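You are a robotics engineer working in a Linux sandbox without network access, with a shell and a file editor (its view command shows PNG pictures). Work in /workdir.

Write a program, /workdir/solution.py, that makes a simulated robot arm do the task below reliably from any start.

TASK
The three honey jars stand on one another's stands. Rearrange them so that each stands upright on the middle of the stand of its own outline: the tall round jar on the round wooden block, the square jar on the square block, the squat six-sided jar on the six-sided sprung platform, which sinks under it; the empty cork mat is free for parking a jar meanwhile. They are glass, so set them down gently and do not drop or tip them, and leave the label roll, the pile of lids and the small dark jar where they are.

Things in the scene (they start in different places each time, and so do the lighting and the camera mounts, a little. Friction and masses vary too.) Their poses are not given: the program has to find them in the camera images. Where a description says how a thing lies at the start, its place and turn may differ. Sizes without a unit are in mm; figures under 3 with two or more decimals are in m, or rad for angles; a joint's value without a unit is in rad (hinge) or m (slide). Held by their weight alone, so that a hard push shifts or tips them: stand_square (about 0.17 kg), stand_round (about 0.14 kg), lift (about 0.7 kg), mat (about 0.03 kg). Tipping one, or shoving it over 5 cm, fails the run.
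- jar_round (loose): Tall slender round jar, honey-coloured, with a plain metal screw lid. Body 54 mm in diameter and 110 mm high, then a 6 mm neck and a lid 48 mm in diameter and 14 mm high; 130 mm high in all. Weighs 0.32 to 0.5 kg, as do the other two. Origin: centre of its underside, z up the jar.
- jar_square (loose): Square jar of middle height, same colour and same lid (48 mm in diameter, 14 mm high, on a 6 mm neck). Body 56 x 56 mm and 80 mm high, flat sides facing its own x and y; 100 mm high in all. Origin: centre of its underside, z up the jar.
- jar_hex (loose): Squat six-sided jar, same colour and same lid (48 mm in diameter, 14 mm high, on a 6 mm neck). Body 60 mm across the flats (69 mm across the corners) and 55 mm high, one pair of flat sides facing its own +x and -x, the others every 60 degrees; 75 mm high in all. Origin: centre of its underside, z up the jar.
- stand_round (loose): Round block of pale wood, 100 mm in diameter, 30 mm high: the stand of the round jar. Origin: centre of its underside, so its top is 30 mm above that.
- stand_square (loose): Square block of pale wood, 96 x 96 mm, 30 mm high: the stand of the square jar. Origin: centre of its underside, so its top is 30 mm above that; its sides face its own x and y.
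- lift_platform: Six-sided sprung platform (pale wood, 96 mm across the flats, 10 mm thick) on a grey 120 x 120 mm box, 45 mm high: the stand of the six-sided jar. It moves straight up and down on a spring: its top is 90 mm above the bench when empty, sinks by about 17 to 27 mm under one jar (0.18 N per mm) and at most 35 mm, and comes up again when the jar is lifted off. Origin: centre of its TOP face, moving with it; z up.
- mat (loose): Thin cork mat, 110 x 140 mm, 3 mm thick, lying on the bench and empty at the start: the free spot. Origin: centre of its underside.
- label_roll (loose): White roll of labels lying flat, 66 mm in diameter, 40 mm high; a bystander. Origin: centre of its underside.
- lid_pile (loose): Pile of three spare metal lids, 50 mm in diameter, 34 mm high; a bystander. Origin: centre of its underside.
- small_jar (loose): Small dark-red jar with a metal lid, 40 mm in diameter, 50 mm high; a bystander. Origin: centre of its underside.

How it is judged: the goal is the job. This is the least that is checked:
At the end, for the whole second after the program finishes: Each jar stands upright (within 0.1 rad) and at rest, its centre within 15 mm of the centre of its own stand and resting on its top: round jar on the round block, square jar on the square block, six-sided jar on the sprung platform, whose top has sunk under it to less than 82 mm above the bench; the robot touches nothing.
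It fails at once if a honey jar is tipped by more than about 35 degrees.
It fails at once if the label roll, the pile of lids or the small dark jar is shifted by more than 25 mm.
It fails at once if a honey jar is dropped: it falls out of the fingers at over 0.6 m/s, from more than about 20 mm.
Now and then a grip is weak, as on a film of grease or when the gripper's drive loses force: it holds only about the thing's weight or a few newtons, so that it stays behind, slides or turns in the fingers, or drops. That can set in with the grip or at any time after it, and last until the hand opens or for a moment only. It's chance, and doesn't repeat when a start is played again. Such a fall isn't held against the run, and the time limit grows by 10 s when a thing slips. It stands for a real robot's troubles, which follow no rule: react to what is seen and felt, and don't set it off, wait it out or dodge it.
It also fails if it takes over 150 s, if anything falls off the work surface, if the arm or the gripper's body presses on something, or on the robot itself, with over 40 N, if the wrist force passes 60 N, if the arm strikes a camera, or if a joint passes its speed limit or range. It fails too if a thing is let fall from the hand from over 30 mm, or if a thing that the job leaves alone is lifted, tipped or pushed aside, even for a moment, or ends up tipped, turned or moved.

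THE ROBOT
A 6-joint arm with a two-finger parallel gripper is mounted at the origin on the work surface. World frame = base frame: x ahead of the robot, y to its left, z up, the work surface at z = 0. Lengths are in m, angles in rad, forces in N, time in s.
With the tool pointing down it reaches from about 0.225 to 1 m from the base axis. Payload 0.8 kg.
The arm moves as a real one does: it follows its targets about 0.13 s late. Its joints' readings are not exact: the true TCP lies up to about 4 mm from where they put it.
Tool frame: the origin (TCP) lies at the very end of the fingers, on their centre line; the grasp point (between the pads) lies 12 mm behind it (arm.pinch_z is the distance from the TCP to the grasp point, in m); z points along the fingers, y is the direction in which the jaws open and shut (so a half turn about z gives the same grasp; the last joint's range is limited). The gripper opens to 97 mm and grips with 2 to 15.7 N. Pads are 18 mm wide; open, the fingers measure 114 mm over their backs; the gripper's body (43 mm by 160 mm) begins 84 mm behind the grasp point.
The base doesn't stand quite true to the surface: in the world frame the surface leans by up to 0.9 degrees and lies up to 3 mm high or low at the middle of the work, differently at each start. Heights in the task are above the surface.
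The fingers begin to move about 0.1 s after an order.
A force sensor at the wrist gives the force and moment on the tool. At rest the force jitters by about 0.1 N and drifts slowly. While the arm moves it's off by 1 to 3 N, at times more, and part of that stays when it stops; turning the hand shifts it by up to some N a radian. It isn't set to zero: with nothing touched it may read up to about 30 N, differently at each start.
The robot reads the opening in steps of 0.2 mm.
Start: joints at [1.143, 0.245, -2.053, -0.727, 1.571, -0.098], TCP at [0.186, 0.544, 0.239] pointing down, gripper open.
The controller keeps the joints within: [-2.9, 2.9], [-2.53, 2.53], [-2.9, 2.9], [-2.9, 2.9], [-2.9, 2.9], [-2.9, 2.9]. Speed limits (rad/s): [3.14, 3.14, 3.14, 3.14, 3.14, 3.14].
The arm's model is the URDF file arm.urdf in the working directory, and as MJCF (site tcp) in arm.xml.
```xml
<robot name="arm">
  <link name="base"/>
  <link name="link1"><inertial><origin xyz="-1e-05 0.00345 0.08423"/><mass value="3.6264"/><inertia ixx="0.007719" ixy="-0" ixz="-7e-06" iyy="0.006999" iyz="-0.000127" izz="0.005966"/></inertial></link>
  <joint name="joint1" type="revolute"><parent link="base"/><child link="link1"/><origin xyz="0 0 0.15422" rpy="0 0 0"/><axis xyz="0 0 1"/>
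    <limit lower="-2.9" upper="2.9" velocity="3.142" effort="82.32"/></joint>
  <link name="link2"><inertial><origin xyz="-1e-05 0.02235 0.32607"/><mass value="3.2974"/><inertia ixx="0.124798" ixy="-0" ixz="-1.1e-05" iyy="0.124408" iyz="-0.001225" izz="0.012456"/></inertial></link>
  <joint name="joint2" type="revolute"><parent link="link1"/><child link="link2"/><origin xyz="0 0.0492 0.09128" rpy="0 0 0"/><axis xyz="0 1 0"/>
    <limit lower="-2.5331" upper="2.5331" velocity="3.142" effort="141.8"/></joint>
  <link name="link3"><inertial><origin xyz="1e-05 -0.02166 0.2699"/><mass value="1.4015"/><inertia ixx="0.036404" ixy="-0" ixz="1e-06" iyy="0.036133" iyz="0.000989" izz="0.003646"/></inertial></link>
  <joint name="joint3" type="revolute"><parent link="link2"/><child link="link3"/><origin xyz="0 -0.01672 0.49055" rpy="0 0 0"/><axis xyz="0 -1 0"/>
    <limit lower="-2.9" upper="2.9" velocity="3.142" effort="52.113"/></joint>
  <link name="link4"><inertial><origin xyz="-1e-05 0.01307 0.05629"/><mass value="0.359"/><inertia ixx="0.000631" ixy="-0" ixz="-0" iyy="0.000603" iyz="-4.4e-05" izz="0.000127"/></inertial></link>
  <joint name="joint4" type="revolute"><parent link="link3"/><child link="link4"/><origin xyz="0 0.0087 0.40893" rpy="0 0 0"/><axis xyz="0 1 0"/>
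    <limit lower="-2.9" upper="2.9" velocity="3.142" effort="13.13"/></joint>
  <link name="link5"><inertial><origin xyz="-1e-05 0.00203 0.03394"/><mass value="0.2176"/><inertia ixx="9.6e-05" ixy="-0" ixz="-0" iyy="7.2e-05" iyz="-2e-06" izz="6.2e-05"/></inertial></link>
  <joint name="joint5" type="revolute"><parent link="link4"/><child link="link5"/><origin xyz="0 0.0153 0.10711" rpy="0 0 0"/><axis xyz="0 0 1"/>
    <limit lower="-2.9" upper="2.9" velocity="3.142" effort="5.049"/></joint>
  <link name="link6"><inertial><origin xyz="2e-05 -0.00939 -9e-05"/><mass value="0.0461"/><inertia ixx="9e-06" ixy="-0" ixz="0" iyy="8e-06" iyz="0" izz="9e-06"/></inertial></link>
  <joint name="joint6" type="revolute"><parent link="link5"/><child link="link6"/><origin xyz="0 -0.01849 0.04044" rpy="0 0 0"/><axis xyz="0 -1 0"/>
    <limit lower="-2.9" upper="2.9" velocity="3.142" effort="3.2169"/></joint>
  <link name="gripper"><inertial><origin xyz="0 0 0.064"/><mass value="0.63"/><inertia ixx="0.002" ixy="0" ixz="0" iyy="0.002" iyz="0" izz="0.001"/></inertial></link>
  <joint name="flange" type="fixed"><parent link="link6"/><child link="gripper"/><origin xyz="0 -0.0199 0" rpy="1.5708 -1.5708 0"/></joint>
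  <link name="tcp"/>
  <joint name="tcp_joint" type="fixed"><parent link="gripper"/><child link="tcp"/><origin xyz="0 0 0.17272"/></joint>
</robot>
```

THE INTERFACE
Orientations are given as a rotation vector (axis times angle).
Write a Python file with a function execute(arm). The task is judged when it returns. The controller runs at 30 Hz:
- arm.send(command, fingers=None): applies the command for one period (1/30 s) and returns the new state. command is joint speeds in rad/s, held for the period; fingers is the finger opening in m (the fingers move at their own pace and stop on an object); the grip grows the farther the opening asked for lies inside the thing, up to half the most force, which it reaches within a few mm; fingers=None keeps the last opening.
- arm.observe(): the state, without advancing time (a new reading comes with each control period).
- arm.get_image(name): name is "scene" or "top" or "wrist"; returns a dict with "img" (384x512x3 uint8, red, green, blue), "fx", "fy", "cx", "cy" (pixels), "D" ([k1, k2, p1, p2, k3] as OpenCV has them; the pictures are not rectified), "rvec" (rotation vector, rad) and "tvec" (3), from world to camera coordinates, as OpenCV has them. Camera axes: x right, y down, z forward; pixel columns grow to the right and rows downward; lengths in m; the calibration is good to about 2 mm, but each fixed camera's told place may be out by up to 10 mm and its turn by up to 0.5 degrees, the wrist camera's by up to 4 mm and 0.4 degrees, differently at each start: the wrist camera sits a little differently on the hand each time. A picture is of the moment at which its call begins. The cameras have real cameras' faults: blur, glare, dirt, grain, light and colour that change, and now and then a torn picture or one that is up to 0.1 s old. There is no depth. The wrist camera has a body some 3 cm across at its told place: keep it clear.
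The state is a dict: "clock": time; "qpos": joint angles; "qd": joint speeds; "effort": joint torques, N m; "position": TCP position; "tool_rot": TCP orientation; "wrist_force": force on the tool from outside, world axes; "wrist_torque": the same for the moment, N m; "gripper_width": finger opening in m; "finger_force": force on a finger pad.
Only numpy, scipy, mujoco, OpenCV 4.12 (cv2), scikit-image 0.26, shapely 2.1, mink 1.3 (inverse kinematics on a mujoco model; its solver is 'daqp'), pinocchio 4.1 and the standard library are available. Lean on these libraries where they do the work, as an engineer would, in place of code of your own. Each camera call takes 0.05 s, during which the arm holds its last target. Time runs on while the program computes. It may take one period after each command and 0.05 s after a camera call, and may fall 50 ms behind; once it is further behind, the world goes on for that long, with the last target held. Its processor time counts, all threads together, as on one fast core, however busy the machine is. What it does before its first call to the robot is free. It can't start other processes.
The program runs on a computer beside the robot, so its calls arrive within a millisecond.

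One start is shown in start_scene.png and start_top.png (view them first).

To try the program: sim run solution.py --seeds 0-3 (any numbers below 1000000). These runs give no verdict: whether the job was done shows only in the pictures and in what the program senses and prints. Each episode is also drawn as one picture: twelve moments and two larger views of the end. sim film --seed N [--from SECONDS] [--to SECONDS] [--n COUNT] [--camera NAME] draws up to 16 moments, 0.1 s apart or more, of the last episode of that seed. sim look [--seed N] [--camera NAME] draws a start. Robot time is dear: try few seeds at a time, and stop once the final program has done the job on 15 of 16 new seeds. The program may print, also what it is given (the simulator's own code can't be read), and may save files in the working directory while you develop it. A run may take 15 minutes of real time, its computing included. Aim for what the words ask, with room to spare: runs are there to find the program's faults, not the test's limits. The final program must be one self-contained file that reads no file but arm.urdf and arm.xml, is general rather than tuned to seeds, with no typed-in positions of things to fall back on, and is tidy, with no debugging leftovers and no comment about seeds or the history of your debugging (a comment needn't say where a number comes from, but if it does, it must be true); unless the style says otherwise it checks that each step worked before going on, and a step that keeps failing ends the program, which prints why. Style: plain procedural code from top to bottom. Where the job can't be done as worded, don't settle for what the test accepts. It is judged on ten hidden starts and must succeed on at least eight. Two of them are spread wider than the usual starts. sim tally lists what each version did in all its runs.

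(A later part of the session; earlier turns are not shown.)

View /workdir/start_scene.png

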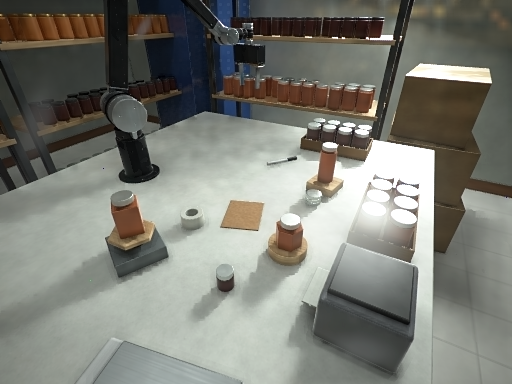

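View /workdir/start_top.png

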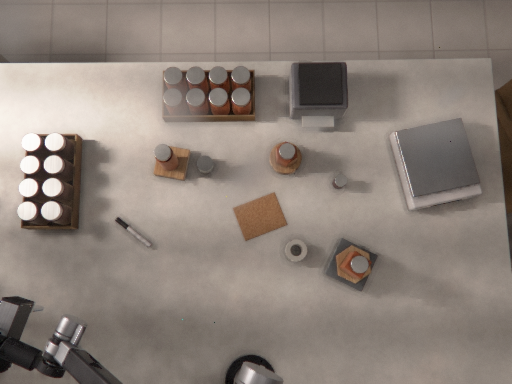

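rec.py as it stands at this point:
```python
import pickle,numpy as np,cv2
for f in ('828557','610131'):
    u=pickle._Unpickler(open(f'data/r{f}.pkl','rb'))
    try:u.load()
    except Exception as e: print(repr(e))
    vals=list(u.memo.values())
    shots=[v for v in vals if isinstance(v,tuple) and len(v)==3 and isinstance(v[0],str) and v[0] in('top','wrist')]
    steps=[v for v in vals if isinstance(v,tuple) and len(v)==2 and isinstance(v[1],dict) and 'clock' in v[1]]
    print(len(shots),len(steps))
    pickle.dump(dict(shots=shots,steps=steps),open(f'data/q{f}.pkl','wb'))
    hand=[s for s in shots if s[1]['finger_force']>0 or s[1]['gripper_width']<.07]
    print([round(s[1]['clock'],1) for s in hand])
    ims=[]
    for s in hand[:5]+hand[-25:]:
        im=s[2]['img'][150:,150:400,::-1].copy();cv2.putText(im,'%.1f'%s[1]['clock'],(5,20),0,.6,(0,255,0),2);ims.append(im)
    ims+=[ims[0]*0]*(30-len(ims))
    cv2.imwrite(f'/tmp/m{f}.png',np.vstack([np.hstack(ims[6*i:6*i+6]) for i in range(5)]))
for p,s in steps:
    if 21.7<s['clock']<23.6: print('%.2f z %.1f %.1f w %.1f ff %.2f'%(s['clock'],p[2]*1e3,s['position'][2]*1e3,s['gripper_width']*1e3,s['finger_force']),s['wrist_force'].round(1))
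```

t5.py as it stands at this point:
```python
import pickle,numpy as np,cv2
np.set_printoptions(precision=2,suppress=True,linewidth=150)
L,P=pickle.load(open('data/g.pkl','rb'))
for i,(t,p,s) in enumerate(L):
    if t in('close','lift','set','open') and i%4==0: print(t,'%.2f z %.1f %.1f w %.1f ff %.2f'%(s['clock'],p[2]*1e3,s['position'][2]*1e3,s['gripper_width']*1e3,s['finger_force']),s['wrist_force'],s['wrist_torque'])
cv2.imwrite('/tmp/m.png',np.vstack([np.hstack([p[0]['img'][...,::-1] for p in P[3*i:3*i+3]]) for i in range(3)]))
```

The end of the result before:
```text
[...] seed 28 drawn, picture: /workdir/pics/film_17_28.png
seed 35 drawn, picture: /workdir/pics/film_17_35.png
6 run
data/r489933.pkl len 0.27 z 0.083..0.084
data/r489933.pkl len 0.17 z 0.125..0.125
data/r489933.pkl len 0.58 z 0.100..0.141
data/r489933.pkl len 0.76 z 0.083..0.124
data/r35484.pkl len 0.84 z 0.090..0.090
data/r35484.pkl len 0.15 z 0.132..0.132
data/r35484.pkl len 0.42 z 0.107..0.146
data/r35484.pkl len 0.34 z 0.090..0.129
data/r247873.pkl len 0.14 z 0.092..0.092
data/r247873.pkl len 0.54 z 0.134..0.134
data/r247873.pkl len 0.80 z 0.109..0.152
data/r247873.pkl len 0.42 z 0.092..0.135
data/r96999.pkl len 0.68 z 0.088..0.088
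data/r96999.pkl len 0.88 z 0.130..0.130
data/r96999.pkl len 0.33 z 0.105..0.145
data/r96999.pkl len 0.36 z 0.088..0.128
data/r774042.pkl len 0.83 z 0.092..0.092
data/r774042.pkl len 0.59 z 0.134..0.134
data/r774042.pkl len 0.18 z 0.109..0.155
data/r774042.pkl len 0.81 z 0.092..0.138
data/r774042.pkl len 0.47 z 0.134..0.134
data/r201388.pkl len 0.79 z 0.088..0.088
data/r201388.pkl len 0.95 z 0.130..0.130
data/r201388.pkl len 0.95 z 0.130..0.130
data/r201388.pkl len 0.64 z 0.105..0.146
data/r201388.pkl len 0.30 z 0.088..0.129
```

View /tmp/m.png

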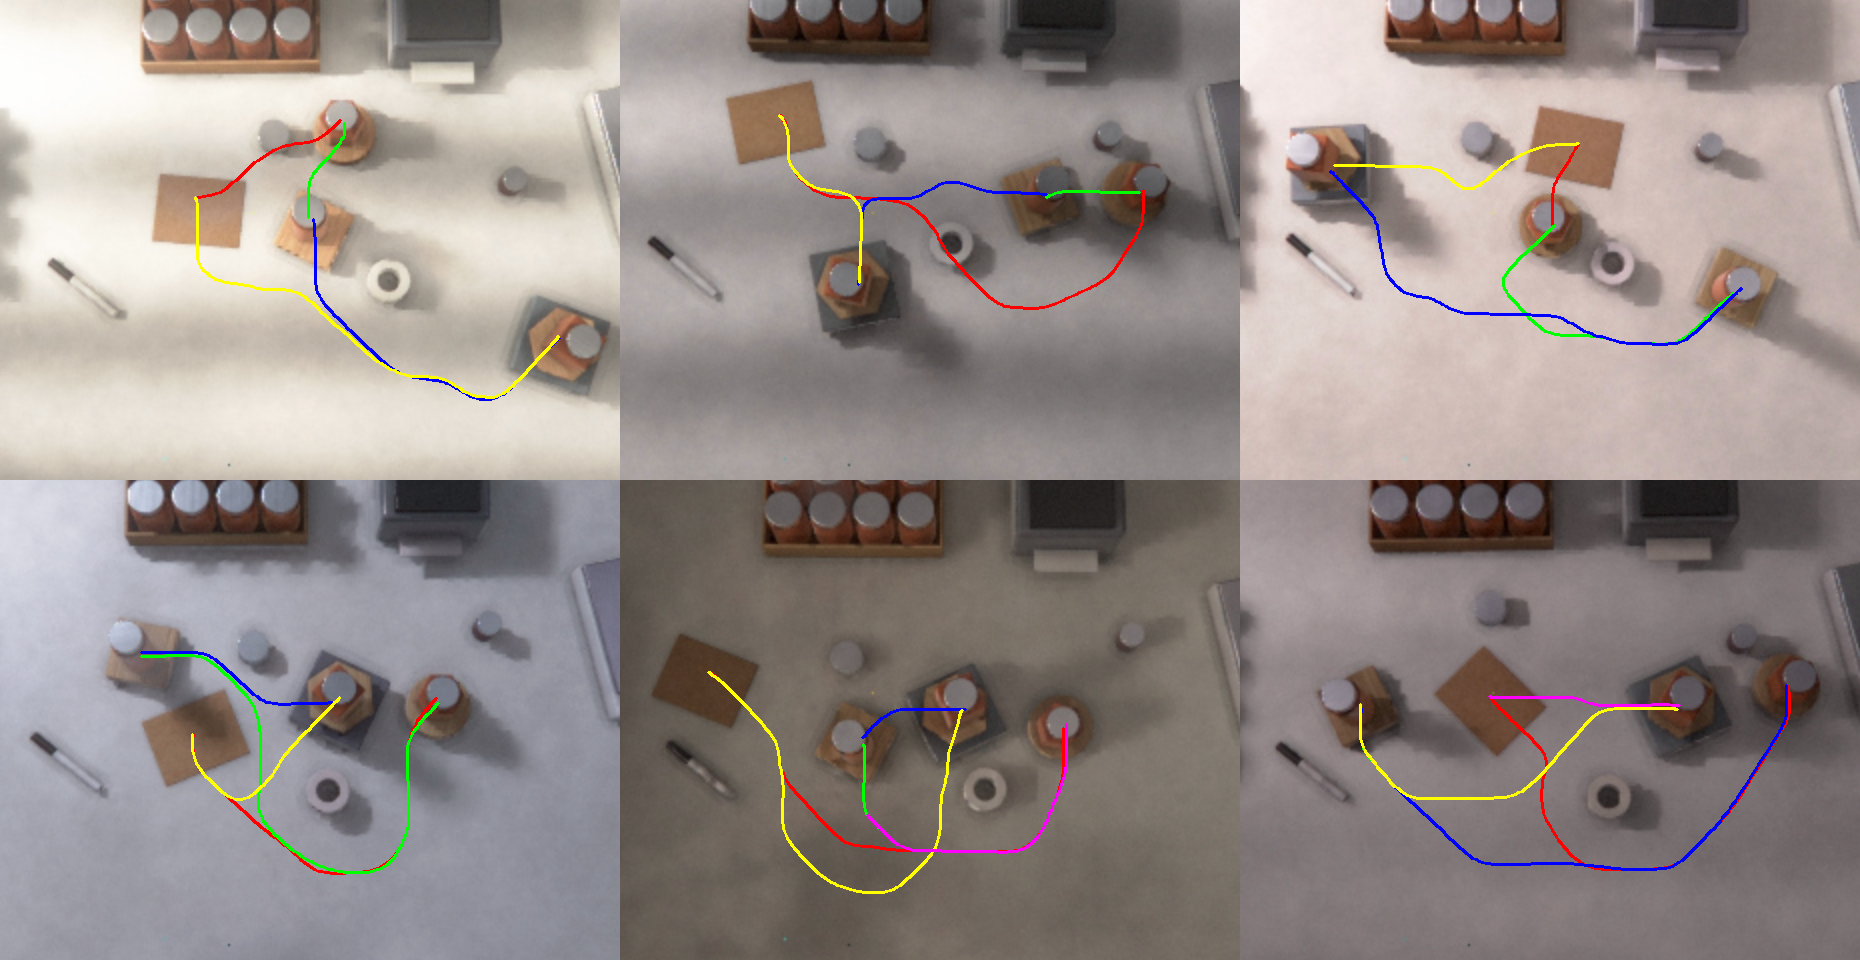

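```bash
cd /workdir; cat > ev.py <<'E'
import pickle,numpy as np,cv2,sys
rows=[]
for a in sys.argv[1:]:
    f,t0,t1=a.split(',');t0=float(t0);t1=float(t1);L=pickle.load(open(f'data/r{f}.pkl','rb'));print(f)
    for p,s in [x for x in L['steps'] if t0<x[1]['clock']<t1][::3]:
        print('%.2f xy %.0f %.0f z %.1f %.1f w %.1f ff %.2f'%(s['clock'],*s['position'][:2]*1e3,p[2]*1e3,s['position'][2]*1e3,s['gripper_width']*1e3,s['finger_force']),s['wrist_force'].round(1))
    S=[x for x in L['shots'] if t0<x[1]['clock']<t1][-7:];ims=[]
    for s in S:
        im=cv2.imdecode(s[2]['img'],1)[100:,150:400,::-1].copy();cv2.putText(im,'%.2f'%s[1]['clock'],(5,20),0,.6,(0,255,0),2);ims.append(im)
    rows.append(np.hstack(ims+[ims[0]*0]*(7-len(ims))))
cv2.imwrite('/tmp/m.png',np.vstack(rows))
E
python ev.py 96999,62.8,70 774042,42.3,47.3 201388,40.9,43
```

View /tmp/m.png

```text
96999
62.82 xy 558 77 z 104.5 105.4 w 56.1 ff 7.83 [ 2.1 -6.5 -6.1]
62.97 xy 569 88 z 104.5 105.9 w 56.1 ff 7.83 [ 1.8 -6.2 -5. ]
63.07 xy 576 95 z 104.5 105.5 w 56.1 ff 7.83 [ 0.9 -6.5 -5.1]
63.22 xy 587 106 z 104.5 105.5 w 56.1 ff 7.83 [ 1.6 -6.8 -5.3]
63.32 xy 593 114 z 104.5 105.2 w 56.1 ff 7.83 [ 1.6 -7.3 -6. ]
63.47 xy 603 126 z 104.5 105.3 w 56.1 ff 7.83 [ 2.  -6.9 -5.4]
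63.57 xy 607 136 z 104.5 105.1 w 56.1 ff 7.83 [ 2.4 -6.8 -6.7]
63.72 xy 610 151 z 104.5 105.2 w 56.1 ff 7.83 [ 1.6 -7.4 -6.3]
63.82 xy 610 161 z 104.5 105.1 w 56.1 ff 7.83 [ 1.1 -5.6 -5.8]
63.97 xy 611 176 z 104.5 105.3 w 56.1 ff 7.83 [ 1.5 -6.7 -5.5]
64.07 xy 610 187 z 104.5 105.2 w 56.1 ff 7.83 [ 0.4 -7.3 -6.5]
64.27 xy 611 202 z 107.2 105.3 w 56.1 ff 7.83 [ 1.6 -6.3 -6. ]
64.37 xy 610 202 z 113.8 104.8 w 56.1 ff 7.83 [ 1.6 -6.1 -6. ]
64.47 xy 608 202 z 124.4 107.5 w 56.1 ff 7.83 [ 2.  -5.9 -6.8]
64.57 xy 609 202 z 128.5 118.6 w 56.1 ff 7.83 [ 0.2 -6.5 -5.3]
64.67 xy 612 207 z 128.5 128.0 w 56.1 ff 7.83 [ 2.1 -8.3 -4.4]
64.77 xy 612 218 z 128.5 130.9 w 56.1 ff 7.83 [ 1.6 -5.9 -5.8]
64.87 xy 612 228 z 128.5 133.7 w 56.1 ff 7.83 [ 1.4 -6.2 -5.4]
64.97 xy 613 234 z 128.5 133.5 w 56.1 ff 7.83 [ 1.3 -5.8 -5.6]
65.07 xy 612 235 z 128.5 131.6 w 56.1 ff 7.83 [ 0.7 -6.2 -5.7]
65.17 xy 612 235 z 128.5 130.3 w 56.1 ff 7.83 [ 1.4 -6.3 -5.9]
65.27 xy 612 235 z 124.5 129.6 w 56.1 ff 7.83 [ 1.7 -6.6 -5.3]
65.37 xy 612 235 z 118.8 126.6 w 56.1 ff 7.83 [ 1.5 -6.1 -5.8]
65.47 xy 613 236 z 114.2 122.0 w 56.1 ff 7.83 [ 1.9 -6.8 -5. ]
65.57 xy 615 236 z 110.7 117.6 w 56.1 ff 7.83 [ 1.3 -6.6 -5.4]
65.67 xy 615 236 z 108.0 114.0 w 56.1 ff 7.83 [ 1.2 -7.2 -6. ]
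65.77 xy 613 236 z 106.0 110.3 w 56.1 ff 7.83 [ 1.1 -6.2 -5.7]
65.87 xy 613 236 z 104.4 107.7 w 56.1 ff 7.83 [ 1.8 -6.6 -5.9]
65.97 xy 612 236 z 103.1 105.8 w 56.1 ff 7.83 [ 1.4 -6.6 -5.6]
66.07 xy 612 235 z 102.2 104.4 w 56.1 ff 7.83 [ 1.4 -6.2 -6. ]
66.17 xy 612 235 z 101.3 103.3 w 56.1 ff 7.83 [ 1.4 -6.2 -5.8]
66.27 xy 612 235 z 100.4 102.4 w 56.1 ff 7.83 [ 1.5 -6.3 -5.9]
66.37 xy 612 235 z 99.5 101.4 w 56.1 ff 7.83 [ 1.7 -6.6 -5.9]
66.47 xy 612 235 z 98.6 100.5 w 56.1 ff 7.83 [ 1.2 -6.5 -5.6]
66.57 xy 612 235 z 97.7 99.5 w 56.1 ff 7.83 [ 1.4 -6.5 -5.6]
66.67 xy 612 235 z 96.8 98.6 w 56.1 ff 7.83 [ 1.7 -6.6 -5.6]
66.77 xy 612 235 z 95.9 97.7 w 56.1 ff 7.83 [ 1.4 -6.5 -5.8]
66.87 xy 612 235 z 95.0 96.8 w 56.1 ff 7.83 [ 1.3 -6.5 -5.7]
66.97 xy 612 235 z 94.1 95.9 w 56.1 ff 7.83 [ 1.7 -6.3 -5.7]
67.07 xy 612 235 z 93.2 95.0 w 56.1 ff 7.83 [ 1.4 -6.6 -5.9]
67.17 xy 612 235 z 92.3 94.1 w 56.1 ff 7.83 [ 1.4 -6.5 -5.7]
67.27 xy 612 235 z 91.4 93.2 w 56.1 ff 7.83 [ 1.2 -6.5 -5.7]
67.37 xy 612 235 z 90.5 92.3 w 56.1 ff 7.83 [ 1.6 -6.4 -5.7]
67.47 xy 612 235 z 89.6 91.4 w 56.1 ff 7.83 [ 1.5 -6.4 -5.8]
67.57 xy 612 235 z 88.7 90.5 w 56.1 ff 7.83 [ 1.7 -6.4 -5.5]
67.67 xy 612 235 z 87.8 89.6 w 56.1 ff 7.83 [ 1.6 -6.1 -5.4]
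67.77 xy 612 235 z 86.9 88.7 w 56.1 ff 7.83 [ 1.4 -6.4 -5.8]
67.87 xy 612 235 z 86.0 87.8 w 56.1 ff 7.83 [ 1.5 -6.3 -5.7]
67.97 xy 612 235 z 85.1 86.9 w 56.1 ff 7.83 [ 1.7 -6.6 -5.6]
68.07 xy 612 235 z 84.2 86.0 w 56.1 ff 7.83 [ 1.4 -6.4 -5.6]
68.17 xy 612 235 z 83.3 85.1 w 56.1 ff 7.83 [ 1.5 -6.6 -5.8]
68.27 xy 612 235 z 82.4 84.2 w 56.1 ff 7.83 [ 1.4 -6.4 -5.6]
68.37 xy 612 235 z 81.5 83.3 w 56.1 ff 7.83 [ 1.5 -6.2 -5.8]
68.47 xy 612 235 z 80.6 82.4 w 56.1 ff 7.83 [ 1.6 -6.5 -5.6]
68.57 xy 612 235 z 79.7 81.5 w 56.1 ff 7.83 [ 1.1 -6.2 -5.8]
68.67 xy 612 235 z 78.8 80.6 w 56.1 ff 7.83 [ 1.5 -6.4 -5.7]
68.77 xy 612 235 z 77.9 79.7 w 56.1 ff 7.83 [ 1.3 -6.5 -5.5]
68.87 xy 612 235 z 77.0 78.8 w 56.1 ff 7.83 [ 1.7 -6.6 -5.5]
68.97 xy 612 235 z 76.1 77.9 w 56.1 ff 7.83 [ 1.3 -6.6 -5.5]
69.07 xy 612 235 z 75.2 77.0 w 56.1 ff 7.83 [ 1.2 -6.4 -5.9]
69.17 xy 612 235 z 74.3 76.1 w 56.1 ff 7.83 [ 1.4 -6.4 -5.8]
69.27 xy 612 235 z 73.4 75.2 w 56.1 ff 7.83 [ 1.3 -6.4 -5.9]
69.37 xy 612 235 z 72.5 74.3 w 56.1 ff 7.83 [ 1.6 -6.6 -5.6]
69.47 xy 612 235 z 71.6 73.4 w 56.1 ff 7.83 [ 1.3 -6.6 -5.8]
69.57 xy 612 236 z 70.7 72.9 w 56.1 ff 7.84 [ 1.  -6.6 -2.9]
69.67 xy 613 236 z 69.8 72.8 w 56.1 ff 7.86 [ 0.2 -7.   0.8]
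69.77 xy 613 236 z 69.8 72.6 w 56.1 ff 7.88 [-0.6 -7.6  4.8]
69.87 xy 613 236 z 69.8 72.6 w 56.1 ff 7.88 [-0.6 -7.7  5. ]
69.97 xy 613 236 z 69.8 72.6 w 56.1 ff 7.88 [-0.7 -7.7  4.9]
774042
42.33 xy 478 107 z 133.9 134.4 w 53.8 ff 7.85 [-5.1  2.7  4.3]
42.43 xy 478 107 z 133.9 134.4 w 53.8 ff 7.85 [-5.3  2.6  4.3]
42.53 xy 478 107 z 133.9 134.5 w 53.8 ff 7.85 [-5.3  2.6  3.9]
42.68 xy 476 107 z 133.9 136.5 w 53.8 ff 7.85 [-5.   2.9  4.8]
42.78 xy 469 106 z 133.9 135.9 w 53.8 ff 7.85 [-5.3  3.2  4.5]
42.93 xy 451 104 z 133.9 134.8 w 53.8 ff 7.85 [-5.7  2.3  3.8]
43.03 xy 442 103 z 133.9 134.9 w 53.8 ff 7.85 [-4.5  2.9  4. ]
43.18 xy 423 104 z 133.9 134.5 w 53.8 ff 7.85 [-6.7  1.9  4.6]
43.28 xy 414 104 z 133.9 134.7 w 53.8 ff 7.85 [-3.9  2.9  4.7]
43.48 xy 391 104 z 133.9 134.3 w 53.8 ff 7.85 [-6.   2.7  4.2]
43.58 xy 390 104 z 133.9 134.6 w 53.8 ff 7.85 [-5.1  2.9  4.3]
43.68 xy 388 104 z 133.9 134.8 w 53.8 ff 7.85 [-4.9  2.9  4. ]
43.78 xy 381 103 z 133.9 134.4 w 53.8 ff 7.85 [-4.8  3.   4.7]
43.88 xy 372 101 z 133.9 134.2 w 53.8 ff 7.85 [-5.7  3.9  4.5]
43.98 xy 367 99 z 133.9 134.3 w 53.8 ff 7.85 [-6.3  2.2  4.4]
44.08 xy 367 98 z 133.9 134.6 w 53.8 ff 7.85 [-5.4  2.5  4.5]
44.18 xy 367 97 z 133.9 134.6 w 53.8 ff 7.85 [-5.1  2.6  4.3]
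44.28 xy 368 97 z 129.9 134.8 w 53.8 ff 7.85 [-5.1  2.6  4.4]
44.38 xy 369 97 z 123.9 134.4 w 53.8 ff 7.85 [-5.   3.   4.9]
44.48 xy 368 97 z 117.9 128.3 w 53.8 ff 7.85 [-4.3  3.1  4.3]
44.58 xy 368 96 z 111.9 120.8 w 53.8 ff 7.85 [-4.6  3.1  4.1]
44.68 xy 367 96 z 105.9 114.0 w 53.8 ff 7.85 [-4.5  3.   4.7]
44.78 xy 367 96 z 99.9 107.6 w 53.8 ff 7.85 [-5.   2.2  4.4]
44.88 xy 367 96 z 93.9 101.5 w 53.8 ff 7.85 [-5.3  2.   4.9]
44.98 xy 367 96 z 88.6 95.4 w 53.8 ff 7.85 [-5.   2.5  4.7]
45.08 xy 367 96 z 84.5 89.9 w 53.8 ff 7.85 [-5.4  1.9  4.4]
45.18 xy 367 96 z 81.4 85.6 w 53.8 ff 7.85 [-5.3  3.2  4.9]
45.28 xy 367 96 z 79.0 82.3 w 53.8 ff 7.85 [-4.8  2.7  4. ]
45.38 xy 367 96 z 77.1 79.9 w 53.8 ff 7.85 [-5.3  2.7  4.3]
45.48 xy 367 96 z 75.7 78.0 w 53.8 ff 7.85 [-5.4  2.5  4.6]
45.58 xy 367 96 z 74.6 76.5 w 53.8 ff 7.85 [-5.2  2.4  4.2]
45.68 xy 367 96 z 73.7 75.3 w 53.8 ff 7.85 [-5.2  2.6  4.2]
45.78 xy 367 96 z 72.8 74.4 w 53.8 ff 7.85 [-5.3  2.4  4.5]
45.88 xy 367 96 z 71.9 73.5 w 53.8 ff 7.85 [-5.2  2.6  4.4]
45.98 xy 367 96 z 71.0 72.5 w 53.8 ff 7.85 [-5.2  2.6  4.4]
46.08 xy 367 96 z 70.1 71.6 w 53.8 ff 7.85 [-5.3  2.7  4.3]
46.18 xy 367 96 z 69.2 70.7 w 53.8 ff 7.85 [-5.1  2.5  4.2]
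46.28 xy 367 96 z 68.3 69.8 w 53.8 ff 7.85 [-5.2  2.2  4.1]
46.38 xy 367 96 z 67.4 68.9 w 53.8 ff 7.85 [-5.   2.4  4.1]
46.48 xy 367 96 z 66.5 68.0 w 53.8 ff 7.85 [-5.2  2.6  4. ]
46.58 xy 367 96 z 65.6 67.1 w 53.8 ff 7.85 [-5.   2.7  4.4]
46.68 xy 367 96 z 64.7 66.2 w 53.8 ff 7.85 [-5.5  2.5  4.2]
46.78 xy 367 96 z 63.8 65.3 w 53.8 ff 7.85 [-5.   2.5  4.4]
46.88 xy 367 96 z 62.9 64.4 w 53.8 ff 7.85 [-6.5  1.7  9.3]
46.98 xy 368 96 z 62.3 64.4 w 53.8 ff 7.85 [-8.2  1.9 18. ]
47.08 xy 369 96 z 62.3 64.4 w 53.8 ff 7.85 [-9.2  1.9 21.8]
47.18 xy 369 96 z 62.3 64.4 w 53.8 ff 7.85 [-9.1  2.1 21.4]
47.28 xy 369 96 z 62.3 64.1 w 54.3 ff 0.00 [-5.8  2.2  8.3]
201388
40.92 xy 538 279 z 94.3 95.2 w 53.8 ff 7.83 [-2.9 -0.7 -0.8]
41.17 xy 538 279 z 97.0 95.2 w 53.8 ff 7.83 [-2.8 -0.7 -0.9]
41.27 xy 537 279 z 103.3 95.2 w 53.8 ff 7.83 [-0.8  0.4  3.2]
41.42 xy 534 278 z 110.3 97.7 w 53.8 ff 7.83 [-3.1  0.5 -5.8]
41.52 xy 533 277 z 117.3 104.2 w 53.8 ff 7.85 [-3.6 -0.5 -3.8]
41.73 xy 535 278 z 117.3 116.2 w 53.8 ff 7.85 [-3.6  0.1 -4. ]
41.83 xy 536 279 z 117.3 117.0 w 53.8 ff 7.85 [-3.5 -0.1 -4.3]
41.92 xy 536 279 z 117.3 117.3 w 53.8 ff 7.85 [-3.6 -0.3 -4.1]
42.02 xy 537 279 z 116.4 117.5 w 53.8 ff 7.85 [-3.8 -0.  -4. ]
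42.12 xy 537 279 z 115.5 117.5 w 53.8 ff 7.85 [-3.7 -0.1 -4.3]
42.23 xy 537 279 z 114.6 117.7 w 53.8 ff 7.85 [-3.9 -0.1 -4.4]
42.33 xy 538 279 z 113.7 118.2 w 53.8 ff 7.85 [-3.7  0.  -4.1]
42.42 xy 538 279 z 112.8 118.4 w 53.8 ff 7.85 [-4.7 -0.4 -0.8]
42.52 xy 539 280 z 112.2 117.6 w 53.8 ff 7.85 [-4.5 -1.   2. ]
42.62 xy 539 279 z 112.2 116.1 w 53.8 ff 7.85 [-2.8 -1.7  2.4]
42.73 xy 539 279 z 112.2 115.0 w 53.8 ff 7.85 [-2.9 -1.4  2.1]
42.83 xy 539 279 z 112.2 114.5 w 54.3 ff 0.45 [-2.8 -2.1 -0.4]
42.92 xy 539 279 z 112.2 113.7 w 58.9 ff 0.00 [-3.  -0.6 -1. ]
```

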